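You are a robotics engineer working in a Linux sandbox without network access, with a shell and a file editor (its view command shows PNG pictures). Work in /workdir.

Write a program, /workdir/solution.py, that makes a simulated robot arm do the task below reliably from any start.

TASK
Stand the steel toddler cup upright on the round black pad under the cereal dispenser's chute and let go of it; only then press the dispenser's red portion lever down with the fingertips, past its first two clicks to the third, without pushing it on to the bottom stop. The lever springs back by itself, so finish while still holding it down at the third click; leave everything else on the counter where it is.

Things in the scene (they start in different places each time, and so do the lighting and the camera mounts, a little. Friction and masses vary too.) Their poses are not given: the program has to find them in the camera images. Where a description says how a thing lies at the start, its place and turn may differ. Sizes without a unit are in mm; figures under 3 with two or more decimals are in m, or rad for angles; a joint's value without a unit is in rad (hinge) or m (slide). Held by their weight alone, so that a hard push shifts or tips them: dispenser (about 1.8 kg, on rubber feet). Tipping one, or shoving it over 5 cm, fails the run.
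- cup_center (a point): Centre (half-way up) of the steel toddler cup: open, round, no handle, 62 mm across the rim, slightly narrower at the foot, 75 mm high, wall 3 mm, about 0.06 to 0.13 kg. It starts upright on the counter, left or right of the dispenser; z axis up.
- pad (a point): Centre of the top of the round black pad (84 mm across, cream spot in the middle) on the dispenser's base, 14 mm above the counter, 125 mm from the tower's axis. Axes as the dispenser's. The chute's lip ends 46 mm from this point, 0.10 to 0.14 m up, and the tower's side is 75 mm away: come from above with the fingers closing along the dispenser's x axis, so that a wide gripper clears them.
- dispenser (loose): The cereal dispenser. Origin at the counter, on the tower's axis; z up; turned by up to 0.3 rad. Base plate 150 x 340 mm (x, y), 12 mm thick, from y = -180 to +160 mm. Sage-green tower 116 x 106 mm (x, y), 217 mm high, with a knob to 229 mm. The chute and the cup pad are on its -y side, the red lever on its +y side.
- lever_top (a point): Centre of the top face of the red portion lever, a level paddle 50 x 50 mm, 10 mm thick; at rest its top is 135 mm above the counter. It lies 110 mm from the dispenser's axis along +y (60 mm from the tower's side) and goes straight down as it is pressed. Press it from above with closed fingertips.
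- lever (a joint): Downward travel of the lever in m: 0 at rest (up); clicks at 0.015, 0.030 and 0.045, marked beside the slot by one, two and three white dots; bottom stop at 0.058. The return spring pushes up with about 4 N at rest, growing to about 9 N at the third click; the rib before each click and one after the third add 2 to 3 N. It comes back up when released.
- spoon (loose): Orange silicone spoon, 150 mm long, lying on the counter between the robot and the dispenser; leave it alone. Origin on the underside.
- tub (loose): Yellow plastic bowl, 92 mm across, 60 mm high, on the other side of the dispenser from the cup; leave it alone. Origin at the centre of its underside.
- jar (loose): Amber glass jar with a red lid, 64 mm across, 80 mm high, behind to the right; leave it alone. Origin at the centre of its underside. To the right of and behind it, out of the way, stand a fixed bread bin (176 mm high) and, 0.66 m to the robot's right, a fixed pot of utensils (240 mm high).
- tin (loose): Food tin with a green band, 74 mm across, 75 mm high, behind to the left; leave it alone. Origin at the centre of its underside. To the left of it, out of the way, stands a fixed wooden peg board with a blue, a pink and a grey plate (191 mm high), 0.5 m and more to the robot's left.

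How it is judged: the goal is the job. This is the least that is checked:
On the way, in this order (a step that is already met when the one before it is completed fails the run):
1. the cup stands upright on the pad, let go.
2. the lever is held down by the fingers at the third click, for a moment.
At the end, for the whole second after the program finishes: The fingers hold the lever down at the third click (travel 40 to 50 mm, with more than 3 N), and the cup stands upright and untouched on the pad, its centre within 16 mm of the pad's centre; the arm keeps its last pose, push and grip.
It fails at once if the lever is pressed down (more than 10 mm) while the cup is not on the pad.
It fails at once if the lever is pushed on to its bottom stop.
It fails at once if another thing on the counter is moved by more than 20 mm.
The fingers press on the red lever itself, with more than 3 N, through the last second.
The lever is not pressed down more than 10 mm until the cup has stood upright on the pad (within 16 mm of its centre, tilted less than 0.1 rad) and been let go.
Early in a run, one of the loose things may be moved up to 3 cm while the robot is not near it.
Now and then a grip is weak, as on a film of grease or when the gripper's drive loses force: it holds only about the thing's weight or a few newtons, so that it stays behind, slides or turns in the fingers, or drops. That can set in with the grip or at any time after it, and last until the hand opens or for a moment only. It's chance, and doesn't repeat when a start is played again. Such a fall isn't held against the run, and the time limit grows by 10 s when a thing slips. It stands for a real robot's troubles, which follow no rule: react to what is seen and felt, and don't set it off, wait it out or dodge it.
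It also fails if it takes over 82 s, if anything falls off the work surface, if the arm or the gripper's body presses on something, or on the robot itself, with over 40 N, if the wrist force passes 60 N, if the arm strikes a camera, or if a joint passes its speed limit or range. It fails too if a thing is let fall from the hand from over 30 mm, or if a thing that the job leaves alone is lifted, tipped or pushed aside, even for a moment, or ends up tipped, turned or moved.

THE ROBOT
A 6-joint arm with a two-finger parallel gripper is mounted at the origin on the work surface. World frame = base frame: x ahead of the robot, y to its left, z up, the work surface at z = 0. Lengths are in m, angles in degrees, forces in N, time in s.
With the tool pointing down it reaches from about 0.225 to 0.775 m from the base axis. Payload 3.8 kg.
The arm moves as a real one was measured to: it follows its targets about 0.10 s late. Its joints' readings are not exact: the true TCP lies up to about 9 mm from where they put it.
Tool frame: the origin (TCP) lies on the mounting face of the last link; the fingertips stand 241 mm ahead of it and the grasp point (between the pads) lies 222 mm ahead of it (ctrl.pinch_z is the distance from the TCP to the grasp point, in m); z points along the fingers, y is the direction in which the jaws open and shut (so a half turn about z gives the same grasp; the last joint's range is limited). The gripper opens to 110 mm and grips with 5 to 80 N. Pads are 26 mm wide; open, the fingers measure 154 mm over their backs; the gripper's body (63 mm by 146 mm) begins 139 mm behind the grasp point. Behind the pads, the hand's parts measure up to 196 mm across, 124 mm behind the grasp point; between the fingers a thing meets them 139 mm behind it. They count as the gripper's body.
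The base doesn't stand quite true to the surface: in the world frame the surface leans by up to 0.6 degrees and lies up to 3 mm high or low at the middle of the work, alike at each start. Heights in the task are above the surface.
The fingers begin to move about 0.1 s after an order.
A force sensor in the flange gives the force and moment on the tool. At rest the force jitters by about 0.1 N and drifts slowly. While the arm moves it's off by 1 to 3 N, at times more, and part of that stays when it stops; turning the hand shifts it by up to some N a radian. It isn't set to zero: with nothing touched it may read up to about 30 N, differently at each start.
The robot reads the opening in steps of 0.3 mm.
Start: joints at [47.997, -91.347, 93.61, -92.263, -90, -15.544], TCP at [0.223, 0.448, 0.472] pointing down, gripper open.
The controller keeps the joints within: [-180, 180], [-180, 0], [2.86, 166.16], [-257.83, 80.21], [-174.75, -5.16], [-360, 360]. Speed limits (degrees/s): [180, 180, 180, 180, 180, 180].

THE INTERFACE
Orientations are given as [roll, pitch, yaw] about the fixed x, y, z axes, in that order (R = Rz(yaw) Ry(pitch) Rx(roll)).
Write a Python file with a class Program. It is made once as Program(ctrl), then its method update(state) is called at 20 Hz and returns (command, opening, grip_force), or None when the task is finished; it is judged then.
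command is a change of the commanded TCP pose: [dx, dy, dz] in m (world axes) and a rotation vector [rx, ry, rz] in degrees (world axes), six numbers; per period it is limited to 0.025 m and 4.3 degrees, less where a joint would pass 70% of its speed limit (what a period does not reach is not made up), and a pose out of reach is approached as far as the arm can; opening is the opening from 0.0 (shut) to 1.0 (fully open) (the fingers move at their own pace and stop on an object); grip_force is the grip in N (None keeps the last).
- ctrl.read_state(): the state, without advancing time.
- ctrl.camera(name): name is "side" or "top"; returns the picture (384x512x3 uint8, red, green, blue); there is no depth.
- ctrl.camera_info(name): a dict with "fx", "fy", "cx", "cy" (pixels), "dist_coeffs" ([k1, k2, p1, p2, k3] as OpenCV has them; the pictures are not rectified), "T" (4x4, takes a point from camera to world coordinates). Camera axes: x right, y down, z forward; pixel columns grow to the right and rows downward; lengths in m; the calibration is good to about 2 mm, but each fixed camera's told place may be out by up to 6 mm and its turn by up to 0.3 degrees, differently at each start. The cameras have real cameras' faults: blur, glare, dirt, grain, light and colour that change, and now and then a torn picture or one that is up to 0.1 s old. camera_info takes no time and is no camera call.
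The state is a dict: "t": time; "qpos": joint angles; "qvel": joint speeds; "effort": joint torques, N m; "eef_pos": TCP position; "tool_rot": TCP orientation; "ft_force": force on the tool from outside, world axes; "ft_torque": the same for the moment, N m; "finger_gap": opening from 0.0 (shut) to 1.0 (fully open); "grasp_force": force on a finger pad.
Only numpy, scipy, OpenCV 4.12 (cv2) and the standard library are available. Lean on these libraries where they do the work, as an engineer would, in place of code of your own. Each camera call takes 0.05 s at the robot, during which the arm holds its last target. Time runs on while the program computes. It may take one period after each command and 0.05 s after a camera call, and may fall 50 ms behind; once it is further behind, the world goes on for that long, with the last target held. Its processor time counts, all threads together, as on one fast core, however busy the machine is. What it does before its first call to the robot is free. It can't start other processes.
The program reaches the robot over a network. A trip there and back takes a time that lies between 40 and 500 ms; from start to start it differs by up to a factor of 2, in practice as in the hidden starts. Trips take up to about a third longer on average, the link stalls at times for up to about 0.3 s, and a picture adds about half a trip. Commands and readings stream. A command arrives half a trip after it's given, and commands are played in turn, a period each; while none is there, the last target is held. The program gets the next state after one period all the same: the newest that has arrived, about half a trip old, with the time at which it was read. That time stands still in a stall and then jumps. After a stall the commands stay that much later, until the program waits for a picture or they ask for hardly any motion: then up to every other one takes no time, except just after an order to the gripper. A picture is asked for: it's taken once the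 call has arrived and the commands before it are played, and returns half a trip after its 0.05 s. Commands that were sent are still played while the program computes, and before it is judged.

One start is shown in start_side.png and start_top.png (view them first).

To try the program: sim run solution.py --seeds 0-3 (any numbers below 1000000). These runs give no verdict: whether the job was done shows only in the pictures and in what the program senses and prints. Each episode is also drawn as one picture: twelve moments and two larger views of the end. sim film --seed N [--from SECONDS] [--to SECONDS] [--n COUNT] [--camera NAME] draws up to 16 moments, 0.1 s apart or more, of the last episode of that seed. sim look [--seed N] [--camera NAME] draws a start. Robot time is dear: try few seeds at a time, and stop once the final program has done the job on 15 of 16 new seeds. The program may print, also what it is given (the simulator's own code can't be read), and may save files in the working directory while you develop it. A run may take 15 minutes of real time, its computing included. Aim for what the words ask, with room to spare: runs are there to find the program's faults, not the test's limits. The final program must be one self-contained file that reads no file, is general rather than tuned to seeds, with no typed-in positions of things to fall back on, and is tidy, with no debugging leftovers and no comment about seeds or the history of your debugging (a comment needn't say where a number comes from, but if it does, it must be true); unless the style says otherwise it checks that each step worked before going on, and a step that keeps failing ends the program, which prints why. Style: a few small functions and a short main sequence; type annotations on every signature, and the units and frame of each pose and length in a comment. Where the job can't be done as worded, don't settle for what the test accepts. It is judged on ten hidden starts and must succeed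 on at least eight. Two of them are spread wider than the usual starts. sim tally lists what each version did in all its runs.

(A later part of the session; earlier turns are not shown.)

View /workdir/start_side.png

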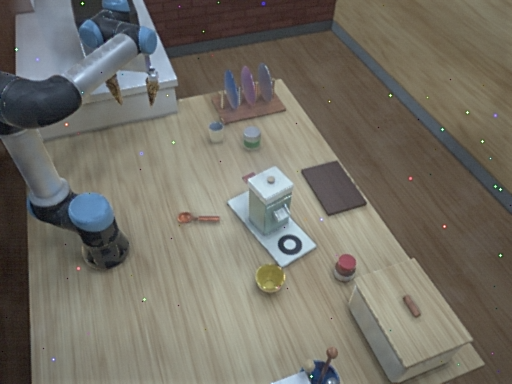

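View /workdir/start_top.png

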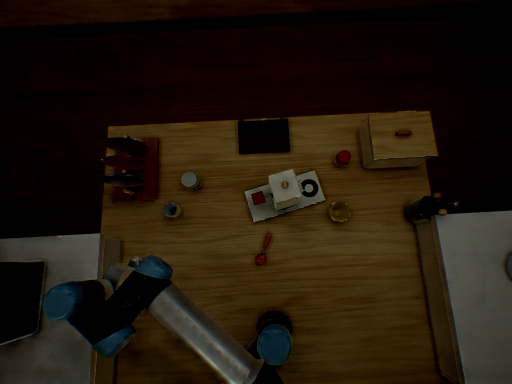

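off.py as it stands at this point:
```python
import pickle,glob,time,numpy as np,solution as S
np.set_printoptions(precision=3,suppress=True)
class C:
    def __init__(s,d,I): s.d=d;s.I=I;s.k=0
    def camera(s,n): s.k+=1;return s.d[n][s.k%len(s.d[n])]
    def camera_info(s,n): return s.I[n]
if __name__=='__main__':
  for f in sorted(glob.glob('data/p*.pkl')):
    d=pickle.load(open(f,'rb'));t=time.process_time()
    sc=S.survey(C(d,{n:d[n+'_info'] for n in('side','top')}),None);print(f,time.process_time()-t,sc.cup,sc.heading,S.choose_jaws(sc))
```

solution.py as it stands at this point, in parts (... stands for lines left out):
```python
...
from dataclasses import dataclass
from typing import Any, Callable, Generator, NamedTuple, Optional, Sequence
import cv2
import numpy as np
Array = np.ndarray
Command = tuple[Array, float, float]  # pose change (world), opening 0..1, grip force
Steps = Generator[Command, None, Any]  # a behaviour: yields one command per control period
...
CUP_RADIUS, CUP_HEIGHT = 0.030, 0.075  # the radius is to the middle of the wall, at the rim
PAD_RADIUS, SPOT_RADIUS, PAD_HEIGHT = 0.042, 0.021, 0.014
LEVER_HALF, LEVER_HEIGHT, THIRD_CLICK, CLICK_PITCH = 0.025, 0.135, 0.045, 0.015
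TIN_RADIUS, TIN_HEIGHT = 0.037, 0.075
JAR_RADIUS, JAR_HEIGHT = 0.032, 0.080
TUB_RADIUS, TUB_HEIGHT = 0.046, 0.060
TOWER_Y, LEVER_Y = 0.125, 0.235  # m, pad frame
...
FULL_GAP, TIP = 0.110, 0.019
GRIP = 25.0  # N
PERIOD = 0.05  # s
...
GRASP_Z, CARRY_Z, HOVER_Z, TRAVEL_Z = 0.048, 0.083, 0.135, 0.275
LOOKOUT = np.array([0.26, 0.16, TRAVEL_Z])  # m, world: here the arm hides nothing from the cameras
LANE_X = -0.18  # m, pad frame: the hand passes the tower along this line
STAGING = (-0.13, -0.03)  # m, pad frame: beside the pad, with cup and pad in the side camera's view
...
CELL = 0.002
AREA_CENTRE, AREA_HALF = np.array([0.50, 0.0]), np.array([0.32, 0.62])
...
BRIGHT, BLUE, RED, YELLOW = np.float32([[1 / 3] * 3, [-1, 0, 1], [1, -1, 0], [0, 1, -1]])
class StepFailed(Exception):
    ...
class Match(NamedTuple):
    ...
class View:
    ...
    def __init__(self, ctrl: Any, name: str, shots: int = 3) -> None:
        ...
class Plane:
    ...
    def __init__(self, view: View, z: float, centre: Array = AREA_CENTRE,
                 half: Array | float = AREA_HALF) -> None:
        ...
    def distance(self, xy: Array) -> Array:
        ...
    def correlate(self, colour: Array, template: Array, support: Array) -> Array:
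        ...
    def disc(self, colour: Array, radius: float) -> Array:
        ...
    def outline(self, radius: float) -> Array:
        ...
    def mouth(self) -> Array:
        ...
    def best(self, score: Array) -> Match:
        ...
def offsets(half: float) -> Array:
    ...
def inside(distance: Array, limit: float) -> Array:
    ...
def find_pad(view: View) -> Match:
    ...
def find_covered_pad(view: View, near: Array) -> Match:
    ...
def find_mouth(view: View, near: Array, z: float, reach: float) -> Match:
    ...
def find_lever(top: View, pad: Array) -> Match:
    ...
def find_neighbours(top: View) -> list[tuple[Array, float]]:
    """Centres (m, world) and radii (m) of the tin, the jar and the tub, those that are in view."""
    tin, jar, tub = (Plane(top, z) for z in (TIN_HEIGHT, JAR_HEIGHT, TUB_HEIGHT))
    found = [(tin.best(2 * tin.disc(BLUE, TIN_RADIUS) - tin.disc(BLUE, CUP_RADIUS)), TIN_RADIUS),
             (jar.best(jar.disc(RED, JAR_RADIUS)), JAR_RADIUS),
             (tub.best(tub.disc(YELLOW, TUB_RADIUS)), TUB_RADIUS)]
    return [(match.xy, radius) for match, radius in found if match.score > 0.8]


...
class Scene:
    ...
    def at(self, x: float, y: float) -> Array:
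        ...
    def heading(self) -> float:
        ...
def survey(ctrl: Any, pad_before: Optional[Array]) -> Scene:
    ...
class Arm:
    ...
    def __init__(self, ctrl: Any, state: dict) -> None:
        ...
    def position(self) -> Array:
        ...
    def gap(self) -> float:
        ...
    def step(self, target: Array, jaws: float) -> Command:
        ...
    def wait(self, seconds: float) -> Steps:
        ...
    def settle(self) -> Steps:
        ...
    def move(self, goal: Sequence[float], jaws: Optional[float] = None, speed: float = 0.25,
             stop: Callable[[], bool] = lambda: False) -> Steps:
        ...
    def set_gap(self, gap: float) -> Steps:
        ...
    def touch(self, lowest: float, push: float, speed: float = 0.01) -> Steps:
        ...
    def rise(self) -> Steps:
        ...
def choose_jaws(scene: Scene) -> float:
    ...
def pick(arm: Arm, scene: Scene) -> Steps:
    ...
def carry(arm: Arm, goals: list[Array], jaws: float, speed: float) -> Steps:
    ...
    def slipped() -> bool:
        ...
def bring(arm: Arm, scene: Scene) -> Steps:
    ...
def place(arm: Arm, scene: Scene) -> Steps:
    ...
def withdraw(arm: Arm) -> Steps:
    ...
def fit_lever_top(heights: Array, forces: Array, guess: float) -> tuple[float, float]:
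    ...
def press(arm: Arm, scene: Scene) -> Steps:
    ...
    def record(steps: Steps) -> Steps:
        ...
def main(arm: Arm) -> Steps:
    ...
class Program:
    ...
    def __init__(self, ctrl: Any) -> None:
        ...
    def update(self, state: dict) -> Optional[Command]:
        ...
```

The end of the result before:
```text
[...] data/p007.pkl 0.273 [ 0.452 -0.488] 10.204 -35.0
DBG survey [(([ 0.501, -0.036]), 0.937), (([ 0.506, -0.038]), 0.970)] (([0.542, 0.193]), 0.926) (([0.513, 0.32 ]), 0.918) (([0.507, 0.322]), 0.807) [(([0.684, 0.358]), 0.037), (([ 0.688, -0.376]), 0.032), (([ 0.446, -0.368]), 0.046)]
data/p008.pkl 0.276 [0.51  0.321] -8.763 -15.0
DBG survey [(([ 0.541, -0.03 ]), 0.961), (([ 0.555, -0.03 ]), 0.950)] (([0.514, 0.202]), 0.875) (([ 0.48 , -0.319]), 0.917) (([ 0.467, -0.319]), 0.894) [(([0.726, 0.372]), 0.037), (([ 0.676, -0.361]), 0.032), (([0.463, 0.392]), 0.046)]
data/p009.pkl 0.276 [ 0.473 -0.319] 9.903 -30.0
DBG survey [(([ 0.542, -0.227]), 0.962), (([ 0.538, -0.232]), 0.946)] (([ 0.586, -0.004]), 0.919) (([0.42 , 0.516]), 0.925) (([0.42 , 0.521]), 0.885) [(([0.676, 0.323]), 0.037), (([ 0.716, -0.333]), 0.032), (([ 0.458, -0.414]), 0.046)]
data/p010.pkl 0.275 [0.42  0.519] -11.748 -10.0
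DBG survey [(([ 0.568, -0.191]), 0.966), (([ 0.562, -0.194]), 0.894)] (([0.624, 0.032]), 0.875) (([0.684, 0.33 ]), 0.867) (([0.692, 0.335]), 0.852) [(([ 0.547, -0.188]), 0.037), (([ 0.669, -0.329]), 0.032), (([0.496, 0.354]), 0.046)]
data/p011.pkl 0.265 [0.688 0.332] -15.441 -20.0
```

```bash
cd /workdir; python3 - <<'E'
s=open('solution.py').read()
s=s.replace('''    found = [(tin.best(2 * tin.disc(BLUE, TIN_RADIUS) - tin.disc(BLUE, CUP_RADIUS)), TIN_RADIUS),
''','''    lid, cup = tin.disc(BLUE, TIN_RADIUS), tin.disc(BLUE, CUP_RADIUS)  # alike but for their size
    found = [(tin.best(lid - 2 * np.maximum(cup - lid, 0)), TIN_RADIUS),
''').replace('''in found if match.score > 0.8]''','''in found if match.score > 0.72]''').replace("    return [(match.xy, radius)","    print('DBG nb', [m.score for m, _ in found])\n    return [(match.xy, radius)")
open('solution.py','w').write(s)
E
cat > f.sh <<'E'
sed 's/Match//g;s/array//g;s/xy=//g;s/score=//g;s/np.float64//g' | sed -E 's/(\.[0-9]{4})[0-9]+/\1/g'
E
python3 off.py | sh f.sh | grep -v survey; cat solution.py wrap.txt > dev.py; sim run dev.py --seeds 1-6 | sh f.sh
```

```text
DBG nb [0.9396, 0.9153, 0.8737]
data/p000.pkl 0.3728 [0.464 0.331] -16.4187 -15.0
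DBG nb [0.8807, 0.9338, 0.9158]
data/p001.pkl 0.2574 [0.602 0.344] 16.1040 40.0
DBG nb [0.9339, 0.9019, 0.8903]
data/p002.pkl 0.2564 [0.406 0.492] -13.6536 -10.0
DBG nb [0.9436, 0.8932, 0.9154]
data/p003.pkl 0.2539 [0.448 0.388] -14.1213 -15.0
DBG nb [0.9359, 0.9062, 0.8810]
data/p004.pkl 0.2552 [ 0.436 -0.466] -7.1013 -30.0
DBG nb [0.9314, 0.9099, 0.8905]
data/p005.pkl 0.2604 [0.56  0.314] 3.2852 -20.0
DBG nb [0.9221, 0.9131, 0.9255]
data/p006.pkl 0.2540 [ 0.488 -0.391] -3.5297 -35.0
DBG nb [0.9123, 0.9069, 0.7690]
data/p007.pkl 0.2562 [ 0.452 -0.488] 10.2049 -35.0
DBG nb [0.9349, 0.9295, 0.8578]
data/p008.pkl 0.2551 [0.51  0.321] -8.7636 -15.0
DBG nb [0.9385, 0.8936, 0.8828]
data/p009.pkl 0.2606 [ 0.473 -0.319] 9.9032 -30.0
DBG nb [0.9505, 0.9147, 0.8822]
data/p010.pkl 0.2572 [0.42  0.519] -11.7485 -10.0
DBG nb [0.9019, 0.8910, 0.9484]
data/p011.pkl 0.2512 [ 0.452 -0.402] -15.4414 -30.0
seed 1: ran (37.69 s, 0.56 s of it while the program computed)
  peaks (forces smoothed over 0.04 s; joint_speed as a share of its limit): {'wrist_N': 15.6, 'joint_speed': 0.52}
  printed:
    LOG /workdir/logs/r220041899.pkl
    DBG nb [0.8820, 0.9352, 0.9163]
    DBG survey [(([ 0.6499, -0.0152]), 0.9360), (([ 0.6491, -0.0022]), 0.9639)] (([0.5843, 0.2224]), 0.8807) (([0.6023, 0.3533]), 0.8890) (([0.602 , 0.3353]), 0.8259) [(([0.7061, 0.3133]), 0.037), (([ 0.7032, -0.3397]), 0.032), (([ 0.4968, -0.3818]), 0.046)]
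    DBG hover (([0.6019, 0.3349]), 0.7564) [-0.0001 -0.0004] 40.0
    DBG grip 0.0567 24.9913
    DBG staging (([ 0.6498, -0.015 ]), 0.8363) (([ 0.5283, -0.0869]), 0.5727) [-0.0047 -0.0133]
    DBG set 0.0633 (([ 0.6516, -0.0131]), 0.6342) [0.0018 0.0018] (([ 0.6494, -0.0134]), 0.9164)
    DBG nb [0.8799, 0.9355, 0.9160]
    DBG survey [(([ 0.6504, -0.0143]), 0.9413), (([ 0.649 , -0.0018]), 0.9267)] (([0.5842, 0.2215]), 0.8846) (([0.6478, 0.0005]), 0.7195) (([ 0.6453, -0.009 ]), 0.6811) [(([0.7062, 0.3134]), 0.037), (([ 0.7031, -0.3395]), 0.032), (([ 0.4967, -0.3819]), 0.046)]
    DBG lever 0.1582 0.1576 3.3642
    Done: cup 4.9 mm from the pad's centre, lever held at 44.8 mm with 8.7 N.
seed 2: ran (77.43 s, 1.41 s of it while the program computed)
  peaks (forces smoothed over 0.04 s; joint_speed as a share of its limit): {'wrist_N': 40.93, 'joint_speed': 0.32}
  printed:
    LOG /workdir/logs/r220041898.pkl
    DBG nb [0.9277, 0.9073, 0.8710]
    DBG survey [(([ 0.5523, -0.1155]), 0.9517), (([ 0.5469, -0.1181]), 0.9747)] (([0.6022, 0.11  ]), 0.8876) (([0.4043, 0.4913]), 0.8977) (([0.4079, 0.4924]), 0.8722) [(([0.6792, 0.364 ]), 0.037), (([ 0.7187, -0.3465]), 0.032), (([ 0.466 , -0.3975]), 0.046)]
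    DBG hover (([0.4081, 0.4926]), 0.8585) [0.0002 0.0002] -10.0
    DBG grip 0.0567 24.9680
    8.2 s: the cup slipped
    DBG nb [0.9241, 0.9101, 0.9031]
    DBG survey [(([ 0.562 , -0.0881]), 0.9561), (([ 0.5566, -0.0909]), 0.9707)] (([0.6119, 0.1377]), 0.8908) (([0.4163, 0.4438]), 0.8718) (([0.4276, 0.4422]), 0.6621) [(([0.6794, 0.364 ]), 0.037), (([ 0.7184, -0.3461]), 0.032), (([ 0.4655, -0.3975]), 0.046)]
    DBG hover (([0.4207, 0.4452]), 0.8932) [-0.0069  0.003 ] -10.0
    DBG grip 0.0564 11.0604
    22.4 s: the cup slipped
    DBG nb [0.9317, 0.9142, 0.8707]
    DBG survey [(([ 0.5619, -0.0881]), 0.9561), (([ 0.5567, -0.091 ]), 0.9694)] (([0.6119, 0.1373]), 0.8829) (([0.4118, 0.4436]), 0.8937) (([0.4266, 0.4405]), 0.6181) [(([0.6786, 0.3641]), 0.037), (([ 0.718 , -0.3457]), 0.032), (([ 0.4668, -0.3973]), 0.046)]
    DBG hover (([0.4166, 0.4455]), 0.8867) [-0.01    0.0049] -10.0
    DBG grip 0.0554 24.9188
    DBG staging (([ 0.5619, -0.088 ]), 0.9561) (([ 0.4291, -0.0841]), 0.8250) [0.0032 0.0041]
    41.0 s: the cup slipped
    DBG nb [0.9296, 0.9128, 0.8829]
    DBG survey [(([ 0.5619, -0.0881]), 0.9561), (([ 0.5566, -0.091 ]), 0.9688)] (([0.6124, 0.1374]), 0.8843) (([ 0.4513, -0.089 ]), 0.7305) (([ 0.4559, -0.0861]), 0.7630) [(([0.6786, 0.3643]), 0.037), (([ 0.7184, -0.3459]), 0.032), (([ 0.4657, -0.3968]), 0.046)]
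    DBG hover (([ 0.4558, -0.0861]), 0.7506) [-0.0001  0.    ] -20.0
    DBG grip 0.0554 24.8402
    DBG staging (([ 0.5619, -0.088 ]), 0.9565) (([ 0.4288, -0.0874]), 0.8312) [0.0029 0.0004]
    DBG set 0.0637 (([ 0.5621, -0.0845]), 0.6816) [0.0002 0.0036] (([ 0.5614, -0.0862]), 0.9428)
    DBG nb [0.9281, 0.8966, 0.8827]
    DBG survey [(([ 0.5617, -0.0862]), 0.9408), (([ 0.5567, -0.0904]), 0.9613)] (([0.6122, 0.1374]), 0.8897) (([ 0.5589, -0.0887]), 0.5182) (([ 0.5612, -0.0822]), 0.7129) [(([0.6793, 0.364 ]), 0.037), (([ 0.7172, -0.3456]), 0.032), (([ 0.4664, -0.3971]), 0.046)]
    DBG lever 0.1581 0.1573 3.5660
    Done: cup 3.0 mm from the pad's centre, lever held at 44.8 mm with 9.0 N.
seed 3: ran (35.27 s, 0.57 s of it while the program computed)
  peaks (forces smoothed over 0.04 s; joint_speed as a share of its limit): {'wrist_N': 12.79, 'joint_speed': 0.3}
  printed:
    LOG /workdir/logs/r220041895.pkl
    DBG nb [0.9327, 0.9098, 0.8897]
    DBG survey [(([ 0.6042, -0.0513]), 0.9207), (([ 0.601 , -0.0502]), 0.9648)] (([0.5876, 0.1844]), 0.9418) (([0.5592, 0.3175]), 0.9284) (([0.56  , 0.3107]), 0.9008) [(([0.7225, 0.3068]), 0.037), (([ 0.7046, -0.3206]), 0.032), (([ 0.4679, -0.4076]), 0.046)]
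    DBG hover (([0.56  , 0.3113]), 0.8986) [-0.      0.0005] -20.0
    DBG grip 0.0567 25.0343
    DBG staging (([ 0.6042, -0.0513]), 0.9173) (([ 0.4758, -0.0809]), 0.6274) [0.0012 0.0073]
    DBG set 0.0634 (([ 0.6023, -0.0538]), 0.4840) [-0.0019 -0.0025] (([ 0.6033, -0.0493]), 0.9173)
    DBG nb [0.9339, 0.9127, 0.8949]
    DBG survey [(([ 0.604 , -0.0499]), 0.9305), (([ 0.6013, -0.0498]), 0.9297)] (([0.5877, 0.1843]), 0.9406) (([ 0.5988, -0.0512]), 0.5795) (([ 0.6032, -0.049 ]), 0.6935) [(([0.7226, 0.3068]), 0.037), (([ 0.7045, -0.3205]), 0.032), (([ 0.4678, -0.4076]), 0.046)]
    DBG lever 0.1583 0.1575 3.6697
    Done: cup 1.7 mm from the pad's centre, lever held at 44.8 mm with 9.0 N.
seed 4: ran (34.28 s, 0.54 s of it while the program computed)
  peaks (forces smoothed over 0.04 s; joint_speed as a share of its limit): {'wrist_N': 13.81, 'joint_speed': 0.3}
  printed:
    LOG /workdir/logs/r220041898.pkl
    DBG nb [0.9426, 0.8947, 0.9156]
    DBG survey [(([ 0.5854, -0.1914]), 0.9352), (([ 0.5806, -0.1855]), 0.9549)] (([0.6375, 0.0405]), 0.8942) (([0.4476, 0.3902]), 0.9203) (([0.4494, 0.3862]), 0.8598) [(([0.7343, 0.3776]), 0.037), (([ 0.7149, -0.3802]), 0.032), (([ 0.5094, -0.4247]), 0.046)]
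    DBG hover (([0.4495, 0.386 ]), 0.8393) [ 0.     -0.0001] -15.0
    DBG grip 0.0570 24.6597
    DBG staging (([ 0.5852, -0.1915]), 0.9368) (([ 0.448 , -0.1771]), 0.8333) [-0.0016  0.0087]
    DBG set 0.0649 (([ 0.5884, -0.1917]), 0.6424) [ 0.0032 -0.0003] (([ 0.5857, -0.1896]), 0.9236)
    DBG nb [0.9411, 0.8985, 0.9182]
    DBG survey [(([ 0.5856, -0.1899]), 0.9525), (([ 0.5816, -0.1853]), 0.9518)] (([0.6374, 0.0406]), 0.8958) (([ 0.5792, -0.1845]), 0.6347) (([ 0.5836, -0.1899]), 0.6731) [(([0.7344, 0.3776]), 0.037), (([ 0.7149, -0.3802]), 0.032), (([ 0.5096, -0.4247]), 0.046)]
    DBG lever 0.1591 0.1585 3.8040
    Done: cup 2.3 mm from the pad's centre, lever held at 44.7 mm with 8.6 N.
seed 5: stopped at 82.00 s: out of time (82.0 s, 1.12 s of it while the program computed)
  peaks (forces smoothed over 0.04 s; joint_speed as a share of its limit): {'wrist_N': 15.65, 'joint_speed': 0.39}
  printed:
    LOG /workdir/logs/r220064018.pkl
    DBG nb [0.9351, 0.9071, 0.8814]
    DBG survey [(([ 0.5324, -0.1335]), 0.8726), (([ 0.5331, -0.1354]), 0.9395)] (([0.562 , 0.0961]), 0.9130) (([ 0.4362, -0.4662]), 0.9021) (([ 0.4363, -0.4657]), 0.8949) [(([0.6774, 0.3593]), 0.037), (([ 0.6754, -0.2977]), 0.032), (([0.482 , 0.4145]), 0.046)]
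    DBG hover (([ 0.4546, -0.4791]), 0.8992) [ 0.0184 -0.0134] -30.0
    DBG grip 0.0580 24.9668
    DBG staging (([ 0.5323, -0.1334]), 0.8512) (([ 0.3947, -0.1457]), 0.7800) [-0.0053  0.0025]
    DBG set 0.0613 (([ 0.5318, -0.1324]), 0.6468) [-0.0005  0.0011] (([ 0.534, -0.132]), 0.9216)
    DBG nb [0.9355, 0.9102, 0.8783]
    DBG survey [(([ 0.5334, -0.1323]), 0.9285), (([ 0.5342, -0.1361]), 0.9364)] (([0.5617, 0.0959]), 0.9183) (([ 0.51  , -0.1318]), 0.5914) (([ 0.5251, -0.13  ]), 0.5301) [(([0.6775, 0.3593]), 0.037), (([ 0.6744, -0.2972]), 0.032), (([0.482 , 0.4145]), 0.046)]
    DBG hover (([ 0.5358, -0.1209]), 0.7237) [0.0106 0.0091] -25.0
    DBG grip 0.0564 24.9451
    DBG staging (([ 0.5323, -0.1334]), 0.8526) (([ 0.3972, -0.1458]), 0.7998) [-0.004   0.0028]
    40.5 s: the cup was not felt to touch the pad
    DBG nb [0.9340, 0.9102, 0.8793]
    DBG survey [(([ 0.5327, -0.1333]), 0.9076), (([ 0.5339, -0.1362]), 0.8650)] (([0.5617, 0.0959]), 0.9188) (([ 0.5089, -0.1313]), 0.6126) (([ 0.5236, -0.1353]), 0.5085) [(([0.6775, 0.3593]), 0.037), (([ 0.6744, -0.2972]), 0.032), (([0.482 , 0.4145]), 0.046)]
    DBG hover (([ 0.5338, -0.1299]), 0.7110) [0.0102 0.0053] -25.0
    DBG grip 0.0541 23.6957
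    DBG staging (([ 0.5323, -0.1334]), 0.8562) (([ 0.3953, -0.1517]), 0.7692) [-0.0053 -0.0025]
    62.0 s: the cup was not felt to touch the pad
    DBG nb [0.9344, 0.9103, 0.8792]
    DBG survey [(([ 0.5326, -0.1333]), 0.9172), (([ 0.5339, -0.1363]), 0.8589)] (([0.5617, 0.0959]), 0.9201) (([ 0.5088, -0.1312]), 0.5900) (([ 0.5236, -0.1351]), 0.4927) [(([0.6774, 0.3593]), 0.037), (([ 0.6743, -0.2972]), 0.032), (([0.482 , 0.4145]), 0.046)]
    DBG hover (([ 0.5329, -0.1304]), 0.6453) [ 0.0253 -0.0023] -25.0
    DBG grip 0.0561 24.9422
    DBG staging (([ 0.5323, -0.1334]), 0.8507) (([ 0.3959, -0.1482]), 0.8046) [-0.0047  0.001 ]
seed 6: ran (34.93 s, 0.53 s of it while the program computed)
  peaks (forces smoothed over 0.04 s; joint_speed as a share of its limit): {'wrist_N': 18.56, 'joint_speed': 0.35}
  printed:
    LOG /workdir/logs/r220065416.pkl
    DBG nb [0.9228, 0.9007, 0.9308]
    DBG survey [(([ 0.5752, -0.1261]), 0.9407), (([ 0.5722, -0.1317]), 0.9598)] (([0.5868, 0.1027]), 0.9283) (([ 0.4867, -0.3931]), 0.8862) (([ 0.4879, -0.388 ]), 0.9292) [(([0.6344, 0.3044]), 0.037), (([ 0.7039, -0.2978]), 0.032), (([0.4835, 0.378 ]), 0.046)]
    DBG hover (([ 0.4694, -0.3979]), 0.9080) [-0.0185 -0.0098] -35.0
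    DBG grip 0.0567 24.9414
    DBG staging (([ 0.5749, -0.1258]), 0.9289) (([ 0.4418, -0.1473]), 0.8412) [-0.0003  0.0035]
    DBG set 0.0622 (([ 0.5764, -0.1243]), 0.6300) [0.0015 0.0016] (([ 0.5758, -0.124 ]), 0.9465)
    DBG nb [0.9288, 0.9001, 0.9359]
    DBG survey [(([ 0.5758, -0.1247]), 0.9625), (([ 0.5729, -0.132 ]), 0.9249)] (([0.5866, 0.1029]), 0.9288) (([ 0.5723, -0.1327]), 0.5737) (([ 0.5742, -0.1232]), 0.7577) [(([0.6347, 0.3045]), 0.037), (([ 0.7041, -0.2977]), 0.032), (([0.4836, 0.3778]), 0.046)]
    DBG lever 0.1582 0.1576 3.4108
    Done: cup 1.2 mm from the pad's centre, lever held at 44.8 mm with 8.7 N.
seed 1 drawn, picture: /workdir/pics/film_20_1.png
seed 2 drawn, picture: /workdir/pics/film_20_2.png
seed 3 drawn, picture: /workdir/pics/film_20_3.png
seed 4 drawn, picture: /workdir/pics/film_20_4.png
seed 5 drawn, picture: /workdir/pics/film_20_5.png
seed 6 drawn, picture: /workdir/pics/film_20_6.png
6 run
```

```bash
cd /workdir; ls -la logs; sed -i "s#_tm.time()\*1000%1e9)#_tm.time()*1000%1e9*1000+int.from_bytes(_os.urandom(2),'big')%1000)#" wrap.txt; sim film --seed 2 --from 6 --to 12 --n 12; sim film --seed 2 --from 37 --to 44 --n 12
```

View /workdir/pics/film_20_2.png

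View /workdir/pics/film_20_5.png

```text
total 142508
drwxr-xr-x 2 agent agent     4096 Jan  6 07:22 .
drwxr-xr-x 5 agent agent     4096 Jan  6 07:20 ..
-rw-r--r-- 1 agent agent 26277762 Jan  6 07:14 e000.pkl
-rw-r--r-- 1 agent agent 26278473 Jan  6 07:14 e001.pkl
-rw-r--r-- 1 agent agent 12122907 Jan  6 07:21 r220041895.pkl
-rw-r--r-- 1 agent agent 28467309 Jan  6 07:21 r220041898.pkl
-rw-r--r-- 1 agent agent 12138127 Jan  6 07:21 r220041899.pkl
-rw-r--r-- 1 agent agent 28503265 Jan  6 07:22 r220064018.pkl
-rw-r--r-- 1 agent agent 12119397 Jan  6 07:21 r220065416.pkl
picture: /workdir/pics/part_0_2.png
picture: /workdir/pics/part_1_2.png
```

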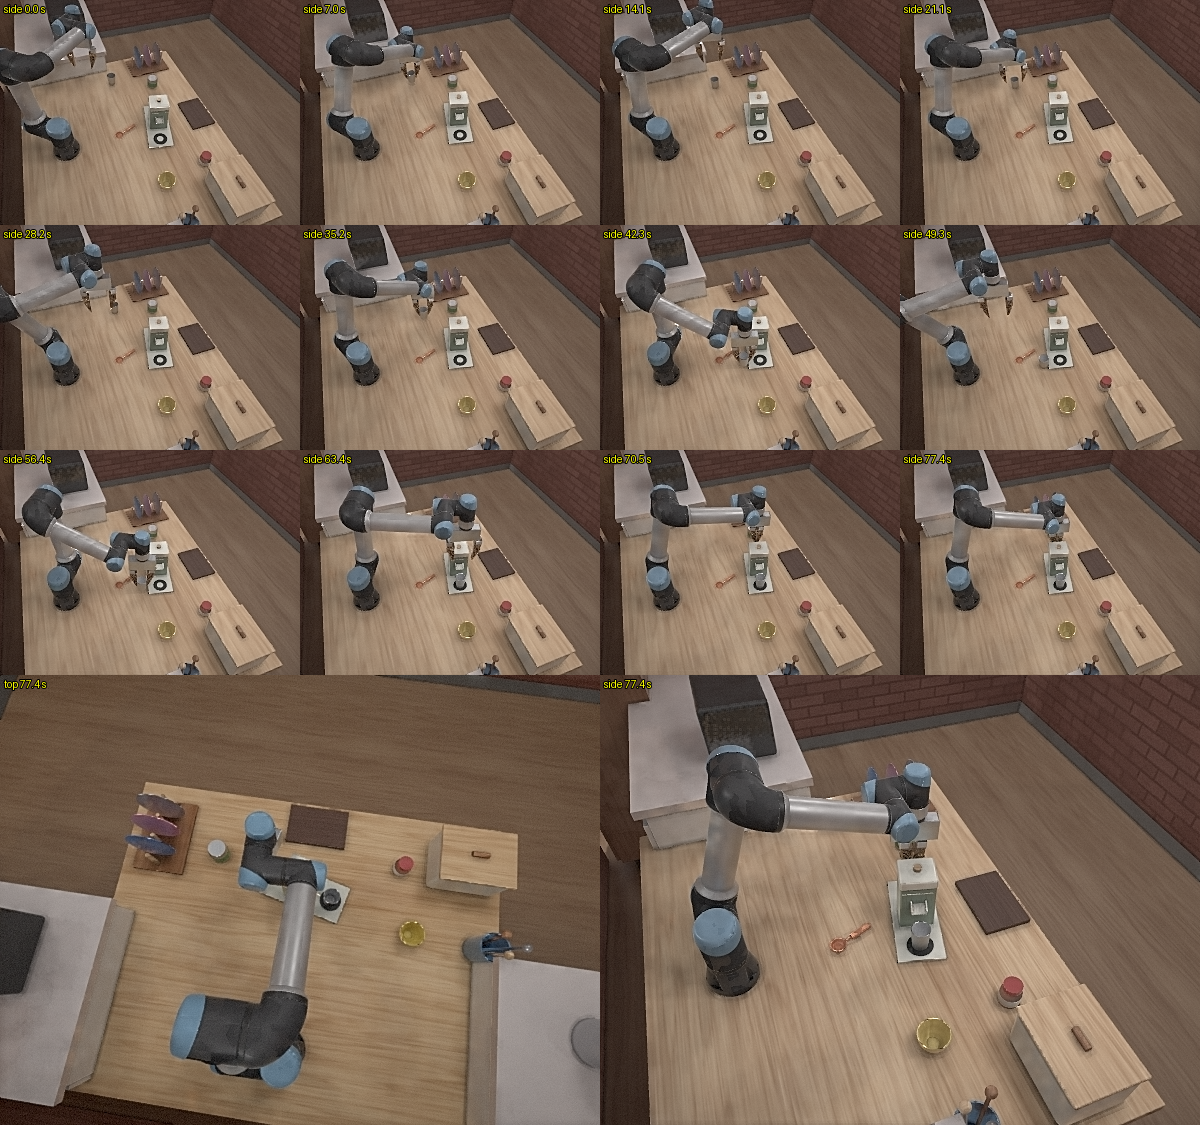

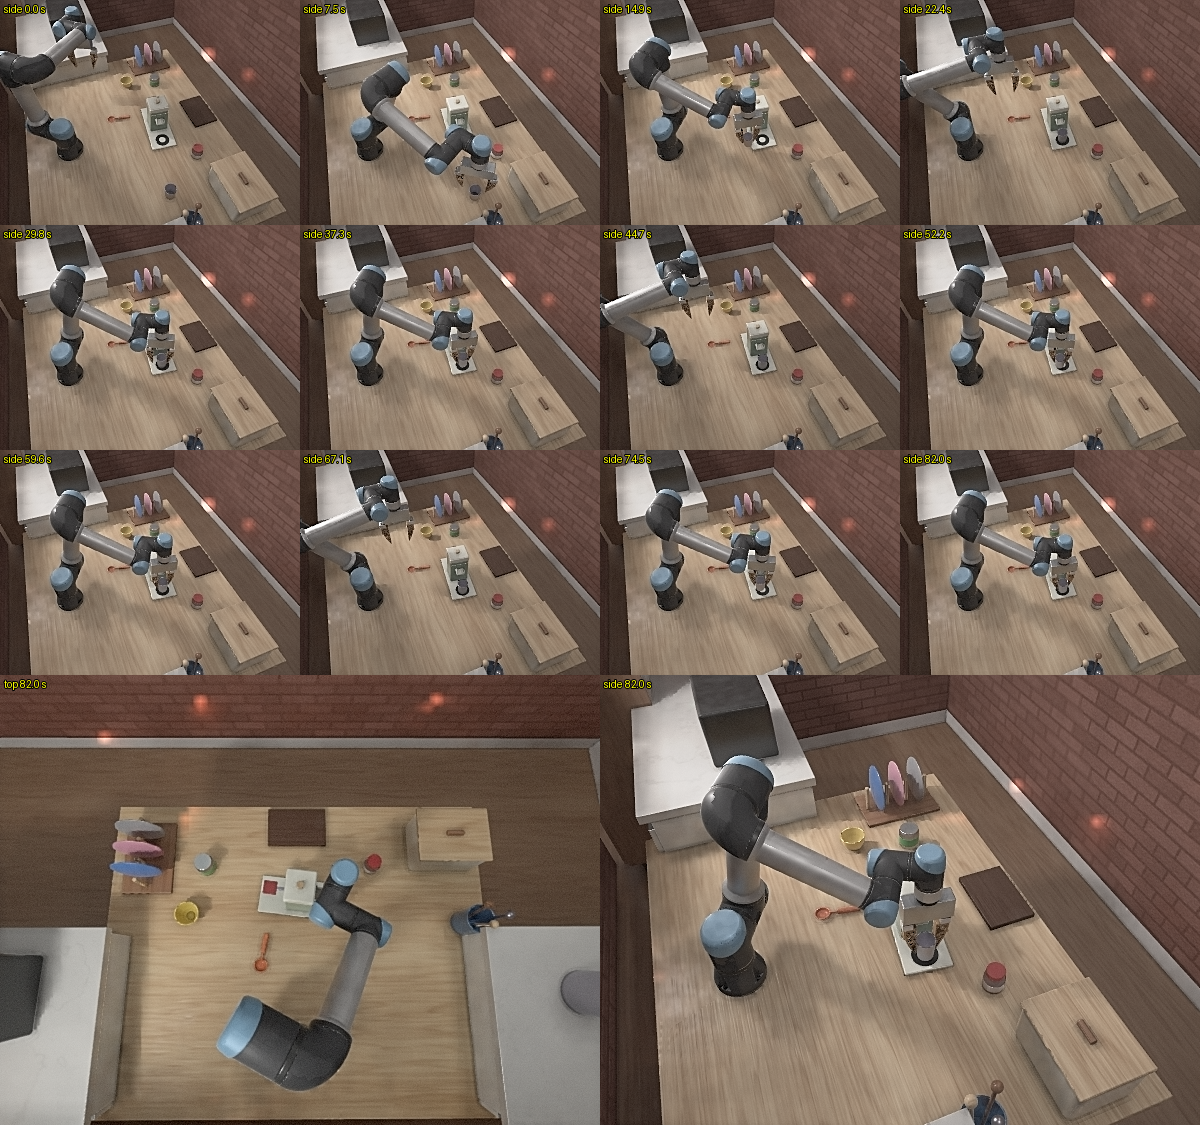

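```bash
cd /workdir; cat > dump.py <<'E'
import pickle,numpy as np,sys
np.set_printoptions(precision=1,suppress=True,linewidth=200)
log=pickle.load(open(sys.argv[1],'rb'))[0];a=list(map(float,sys.argv[2:]))
for t0,t1 in zip(a[::2],a[1::2]):
  last=None
  for i,l in enumerate(log):
    if t0<l['t']<t1:
      k=(round(l['finger_gap']*110,1),round(l['grasp_force']))
      if k!=last or i%4==0: print(l['tag'],round(l['t'],2),(l['eef_pos']-[0,0,.2224])*1e3,l['ft_force']-log[0]['ft_force'],k[0],round(l['grasp_force'],1))
      last=k
  print()
E
python3 dump.py logs/r220041898.pkl 6.2 12 20.5 26 34.5 45
```

```text
pick 6.21 [406.3 492.   48. ] [0.2 0.1 0.7] 66.4 0.0
pick 6.26 [406.4 492.   48. ] [1.1 0.  0.7] 56.8 26.7
pick 6.31 [406.3 492.   48. ] [-0.   0.3  0.1] 56.8 25.0
pick 6.36 [406.3 492.   48. ] [ 0.1 -0.2  0. ] 56.8 25.0
bring 6.56 [406.3 492.1  48. ] [0.3 0.  0.2] 56.8 25.0
bring 6.76 [406.3 492.   51.1] [ 1.3  0.3 -2.2] 56.8 25.0
bring 6.96 [406.3 492.1  66.3] [ 0.5  0.6 -1.2] 56.8 25.0
bring 7.16 [406.4 492.1  80.6] [ 0.6  0.3 -0.2] 56.8 25.0
bring 7.36 [406.4 492.1  82.9] [-0.3  0.5 -1.3] 56.8 25.0
bring 7.56 [406.8 489.9  82.9] [ 0.1  0.8 -1. ] 56.8 25.0
bring 7.75 [409.4 478.5  82.9] [ 0.   1.1 -2.2] 56.8 25.0
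bring 7.8 [410.4 474.   82.9] [-0.7  1.  -0.7] 56.1 14.9
bring 7.86 [411.8 467.9  82.9] [-1.5  0.4 -1. ] 56.4 9.7
bring 7.91 [413.1 462.   82.9] [-1.2  0.1 -0.8] 56.4 9.3
bring 7.96 [414.6 455.6  82.9] [-0.8  0.8 -0.6] 56.4 9.3
bring 8.16 [417.4 443.3  83. ] [ 0.1  0.6 -0.9] 56.4 9.3
withdraw 8.36 [417.3 443.2  82.9] [-0.2  0.7 -1.2] 56.4 9.3
withdraw 8.41 [417.3 443.2  82.9] [ 0.2  0.6 -0.8] 55.5 25.0
withdraw 8.56 [417.3 443.2  82.9] [ 0.1  0.6 -1. ] 55.5 25.0
withdraw 8.75 [417.3 443.2  81.1] [ 0.4  0.4 -1.5] 55.5 25.0
withdraw 8.96 [417.3 443.2  78.6] [ 0.1  0.4 -1.2] 55.5 25.0
withdraw 9.15 [417.3 443.2  76.3] [ 0.6 -0.3 -1.2] 55.5 25.0
withdraw 9.36 [417.3 443.2  73.8] [ 0.5  0.3 -0.5] 55.5 25.0
withdraw 9.56 [417.3 443.2  71.4] [ 0.2 -0.2 -0.6] 55.5 25.0
withdraw 9.76 [417.3 443.2  69. ] [-0.1  0.  -1. ] 55.5 25.0
withdraw 9.96 [417.3 443.2  67.4] [ 0.1 -0.1 -1. ] 55.5 25.0
withdraw 10.16 [417.3 443.2  65.1] [ 0.2  0.4 -1.1] 55.5 25.0
withdraw 10.36 [417.3 443.2  62.7] [ 0.5 -0.2 -0.9] 55.5 25.0
withdraw 10.56 [417.3 443.2  60.3] [ 0.3  0.2 -1. ] 55.5 25.0
withdraw 10.75 [417.3 443.2  58. ] [ 0.7  0.5 -1.2] 55.5 25.0
withdraw 10.96 [417.3 443.2  55.5] [ 0.6 -0.3 -0.9] 55.5 25.0
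withdraw 11.16 [417.3 443.2  53.1] [ 0.3  0.5 -0.6] 55.5 25.0
withdraw 11.36 [417.3 443.2  50.7] [-0.1 -0.2 -0.9] 55.5 25.0
withdraw 11.56 [417.3 443.2  48.3] [ 0.2  0.2 -0.8] 55.5 25.0
withdraw 11.71 [417.4 443.3  47.5] [-3.1 -1.9 16.7] 55.5 24.4
withdraw 11.76 [417.4 443.3  47.3] [-3.8 -2.1 21.8] 55.5 24.2
withdraw 11.96 [417.4 443.3  47. ] [-0.7  0.9  7.8] 57.1 3.8

pick 20.56 [415.1 446.  108.9] [0.4 0.5 0.6] 110.0 0.0
pick 20.76 [415.1 446.   97.5] [0.5 1.1 1. ] 110.0 0.0
pick 20.96 [415.1 446.   82.6] [ 1.1 -0.6  0.6] 110.0 0.0
pick 21.16 [415.  446.   67.6] [-0.4  0.1 -0.5] 110.0 0.0
pick 21.36 [415.  446.   55.5] [-0.3  0.6  0.6] 110.0 0.0
pick 21.56 [415.  446.   48.9] [ 0.   0.3 -0. ] 110.0 0.0
pick 21.76 [415.1 446.   48. ] [0.4 0.4 0.5] 110.0 0.0
pick 21.9 [415. 446.  48.] [0.2 0.1 0.4] 104.8 0.0
pick 21.94 [415. 446.  48.] [0.2 0.1 0.6] 98.1 0.0
pick 22.01 [415. 446.  48.] [0.3 0.1 0.6] 86.1 0.0
pick 22.05 [415. 446.  48.] [ 0.5 -0.   0.4] 77.4 0.0
pick 22.11 [415.1 446.   48. ] [0.1 0.2 0.4] 66.4 0.0
pick 22.14 [415.1 446.   48. ] [0.6 0.1 1.1] 59.0 0.0
pick 22.2 [415.1 446.   48.1] [0.  0.3 1.3] 55.5 24.9
pick 22.36 [415. 446.  48.] [ 0.   0.3 -0.4] 56.4 11.1
bring 22.4 [415. 446.  48.] [-0.   0.1  0.1] 56.8 7.4
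withdraw 22.56 [415. 446.  48.] [0.1 0.2 0.1] 56.8 6.8
withdraw 22.66 [415. 446.  48.] [ 0.3  0.2 -0. ] 56.4 11.8
withdraw 22.7 [415. 446.  48.] [0.  0.1 0.5] 58.7 0.1
withdraw 22.76 [415. 446.  48.] [0.1 0.  0.7] 62.6 0.0
withdraw 22.81 [415.1 446.   48. ] [0.2 0.2 0.4] 66.4 0.0
withdraw 22.86 [415.1 446.   48. ] [0.2 0.3 0.6] 70.3 0.0
withdraw 22.91 [415.1 446.   48. ] [-0.1  0.1  0.5] 74.2 0.0
withdraw 22.96 [415.1 446.   48. ] [-0.1  0.2  0.3] 78.1 0.0
withdraw 23.01 [415. 446.  48.] [0.1 0.2 0.4] 82.2 0.0
withdraw 23.06 [415.1 446.   48. ] [ 0.  -0.   0.6] 86.1 0.0
withdraw 23.11 [415. 446.  48.] [ 0.1 -0.2  0.6] 90.0 0.0
withdraw 23.16 [415. 446.  48.] [0.1 0.2 0.6] 93.9 0.0
withdraw 23.2 [415. 446.  48.] [0.2 0.4 0.7] 97.4 0.0
withdraw 23.26 [415. 446.  48.] [-0.   0.2  0.5] 99.3 0.0
withdraw 23.31 [415. 446.  48.] [0.2 0.2 0.6] 99.7 0.0
withdraw 23.36 [415. 446.  48.] [0.3 0.3 0.5] 100.0 0.0
withdraw 23.56 [415.  445.9  48.8] [ 0.8  0.1 -0.9] 100.0 0.0
withdraw 23.74 [415.1 446.   71.5] [ 1.5  1.1 -1.1] 100.0 0.0
withdraw 23.96 [415.4 446.2 137.7] [-1.1 -1.4 -1.1] 100.0 0.0
withdraw 24.16 [415.4 446.2 210.1] [ 0.4  0.4 -0. ] 100.0 0.0
withdraw 24.36 [415.1 446.  261.8] [-0.8  0.2  2.3] 100.0 0.0
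withdraw 24.55 [414.7 445.3 274.5] [1.  0.9 0.8] 100.0 0.0
withdraw 24.76 [404.8 426.8 274.8] [ 1.2  1.9 -1.4] 100.0 0.0
withdraw 24.95 [382.2 384.8 275.1] [ 1.6  4.1 -1.4] 100.0 0.0
withdraw 25.06 [365.1 353.1 275.3] [-0.8  1.4 -0.5] 100.0 0.0
withdraw 25.36 [317.3 264.9 275.4] [-1.1  0.3 -0.5] 100.0 0.0
withdraw 25.56 [286.8 208.7 275.4] [-0. -1.  1.] 100.0 0.0
withdraw 25.76 [266.2 171.2 275.2] [ 1.5 -1.5  0.5] 100.0 0.0
withdraw 25.96 [260.1 160.3 275.1] [0.5 0.1 0.3] 100.0 0.0

bring 34.61 [420.2 417.6  82.9] [ 0.2 -0.8 -1.3] 55.5 25.0
bring 34.77 [425.9 402.2  82.9] [-0.2  0.8 -0.9] 55.5 25.0
bring 34.97 [438.1 369.6  82.9] [-1.5  1.4 -1.4] 55.5 25.0
bring 35.17 [450.5 336.5  82.9] [-0.1  0.6 -2.1] 55.5 25.0
bring 35.36 [460.  310.9  82.9] [-0.7  1.1 -1.1] 55.5 25.0
bring 35.57 [465.8 295.3  82.9] [-0.2  0.2 -1.9] 55.5 25.0
bring 35.77 [466.7 293.   82.9] [ 0.6  0.9 -1.5] 55.5 25.0
bring 35.97 [466.3 291.7  82.9] [ 0.3  1.  -1.4] 55.5 25.0
bring 36.16 [464.6 284.4  82.9] [-0.1  2.  -1.4] 55.5 25.0
bring 36.36 [461.1 269.7  82.9] [ 0.2  0.8 -0.8] 55.5 25.0
bring 36.57 [455.7 247.4  82.9] [ 0.2  1.3 -0.8] 55.5 25.0
bring 36.77 [449.1 220.1  82.9] [-0.2  1.2 -1.1] 55.5 25.0
bring 36.97 [441.5 188.5  83. ] [-0.8  2.5 -1.2] 55.5 25.0
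bring 37.17 [433.1 153.9  83. ] [ 0.6  0.6 -2.3] 55.5 25.0
bring 37.37 [424.4 117.9  83. ] [-0.3  2.7 -0.6] 55.5 25.0
bring 37.57 [415.8  82.1  83. ] [-0.1 -0.7 -1. ] 55.5 25.0
bring 37.59 [414.7  77.8  83. ] [ 0.8 -0.7 -0.4] 55.5 25.0
bring 37.97 [406.   42.5  82.9] [0.8 2.3 0.9] 55.5 25.0
bring 38.17 [399.3  14.2  83. ] [ 0.3  1.5 -1.9] 55.5 25.0
bring 38.37 [393.2 -10.9  82.9] [ 0.8  1.2 -0.6] 55.5 25.0
bring 38.56 [388.7 -29.4  82.9] [ 0.3  1.  -1.3] 55.5 25.0
bring 38.77 [385.6 -42.2  82.9] [ 0.2  1.1 -1.7] 55.5 25.0
bring 38.96 [384.4 -46.9  82.9] [ 0.5  0.3 -1.2] 55.5 25.0
bring 39.17 [384.5 -47.3  82.9] [-0.3  1.2 -1.6] 55.5 25.0
bring 39.37 [396.6 -59.1  83.1] [-0.   0.4 -0.1] 55.5 25.0
bring 39.56 [418.6 -80.9  83. ] [ 0.4  0.1 -1.9] 55.5 25.0
bring 39.77 [425.8 -88.   82.8] [ 0.1  0.2 -1.4] 55.5 25.0
place 40.52 [426.1 -88.1  82.9] [-1.1  0.3 -1.2] 55.5 25.0
place 40.67 [429.6 -88.6  82.9] [-0.4  0.7 -0.8] 56.1 12.6
place 40.73 [432.8 -89.1  83. ] [-0.8  0.5 -1.2] 56.4 10.3
place 40.92 [449.5 -91.6  83. ] [ 2.4  0.6 -1.5] 56.4 10.1
withdraw 41.12 [451.9 -91.9  82.9] [ 0.1  0.1 -1.5] 56.4 10.1
withdraw 41.27 [451.9 -91.8  82.9] [ 0.2 -0.1 -1.3] 55.5 25.0
withdraw 41.33 [451.9 -91.9  82.9] [-0.   0.1 -1.4] 55.5 25.0
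withdraw 41.52 [451.9 -91.9  82.4] [ 0.2 -0.5 -1.2] 55.5 25.0
withdraw 41.73 [451.9 -91.9  80. ] [-0.2  0.2 -0.7] 55.5 25.0
withdraw 41.92 [451.9 -91.9  77.6] [-0.1  0.6 -1. ] 55.5 25.0
withdraw 42.12 [451.9 -91.9  75.2] [-0.1  0.4 -0.7] 55.5 25.0
withdraw 42.32 [451.9 -91.9  72.9] [-0.  -0.1 -0.5] 55.5 25.0
withdraw 42.52 [451.9 -91.8  70.4] [ 0.5  0.2 -0.6] 55.5 25.0
withdraw 42.72 [451.9 -91.9  68.1] [-0.1  0.2 -0.7] 55.5 25.0
withdraw 42.91 [451.9 -91.9  65.8] [ 0.2  0.1 -0.4] 55.5 25.0
withdraw 43.12 [451.9 -91.8  63.2] [-0.1  0.1 -0.2] 55.5 25.0
withdraw 43.33 [451.9 -91.9  60.8] [-0.1  0.1 -0.9] 55.5 25.0
withdraw 43.52 [451.9 -91.9  58.4] [ 0.4  0.5 -0.4] 55.5 25.0
withdraw 43.72 [451.9 -91.9  56.1] [ 0.1  0.6 -0.2] 55.5 25.0
withdraw 43.8 [451.9 -91.8  55.1] [ 0.6  0.7 -0.7] 55.5 25.0
withdraw 44.12 [451.9 -91.9  52.7] [ 0.5 -0.2 -0.7] 55.5 25.0
withdraw 44.32 [451.9 -91.8  50.6] [-0.1  0.2 -0.8] 55.5 25.0
withdraw 44.52 [452.  -91.9  48.5] [-2.6  1.6 11.4] 55.5 24.6
withdraw 44.58 [452.1 -91.9  48.2] [-4.2  2.6 18.8] 55.5 24.4
withdraw 44.73 [452.3 -92.   47.5] [-7.4  4.5 35.5] 55.5 24.0
withdraw 44.92 [452.2 -91.9  46.5] [ 0.5 -0.8  1.8] 57.7 0.6
withdraw 44.98 [452.  -91.9  45.5] [-0.5 -0.3 -0.6] 61.3 0.0
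```

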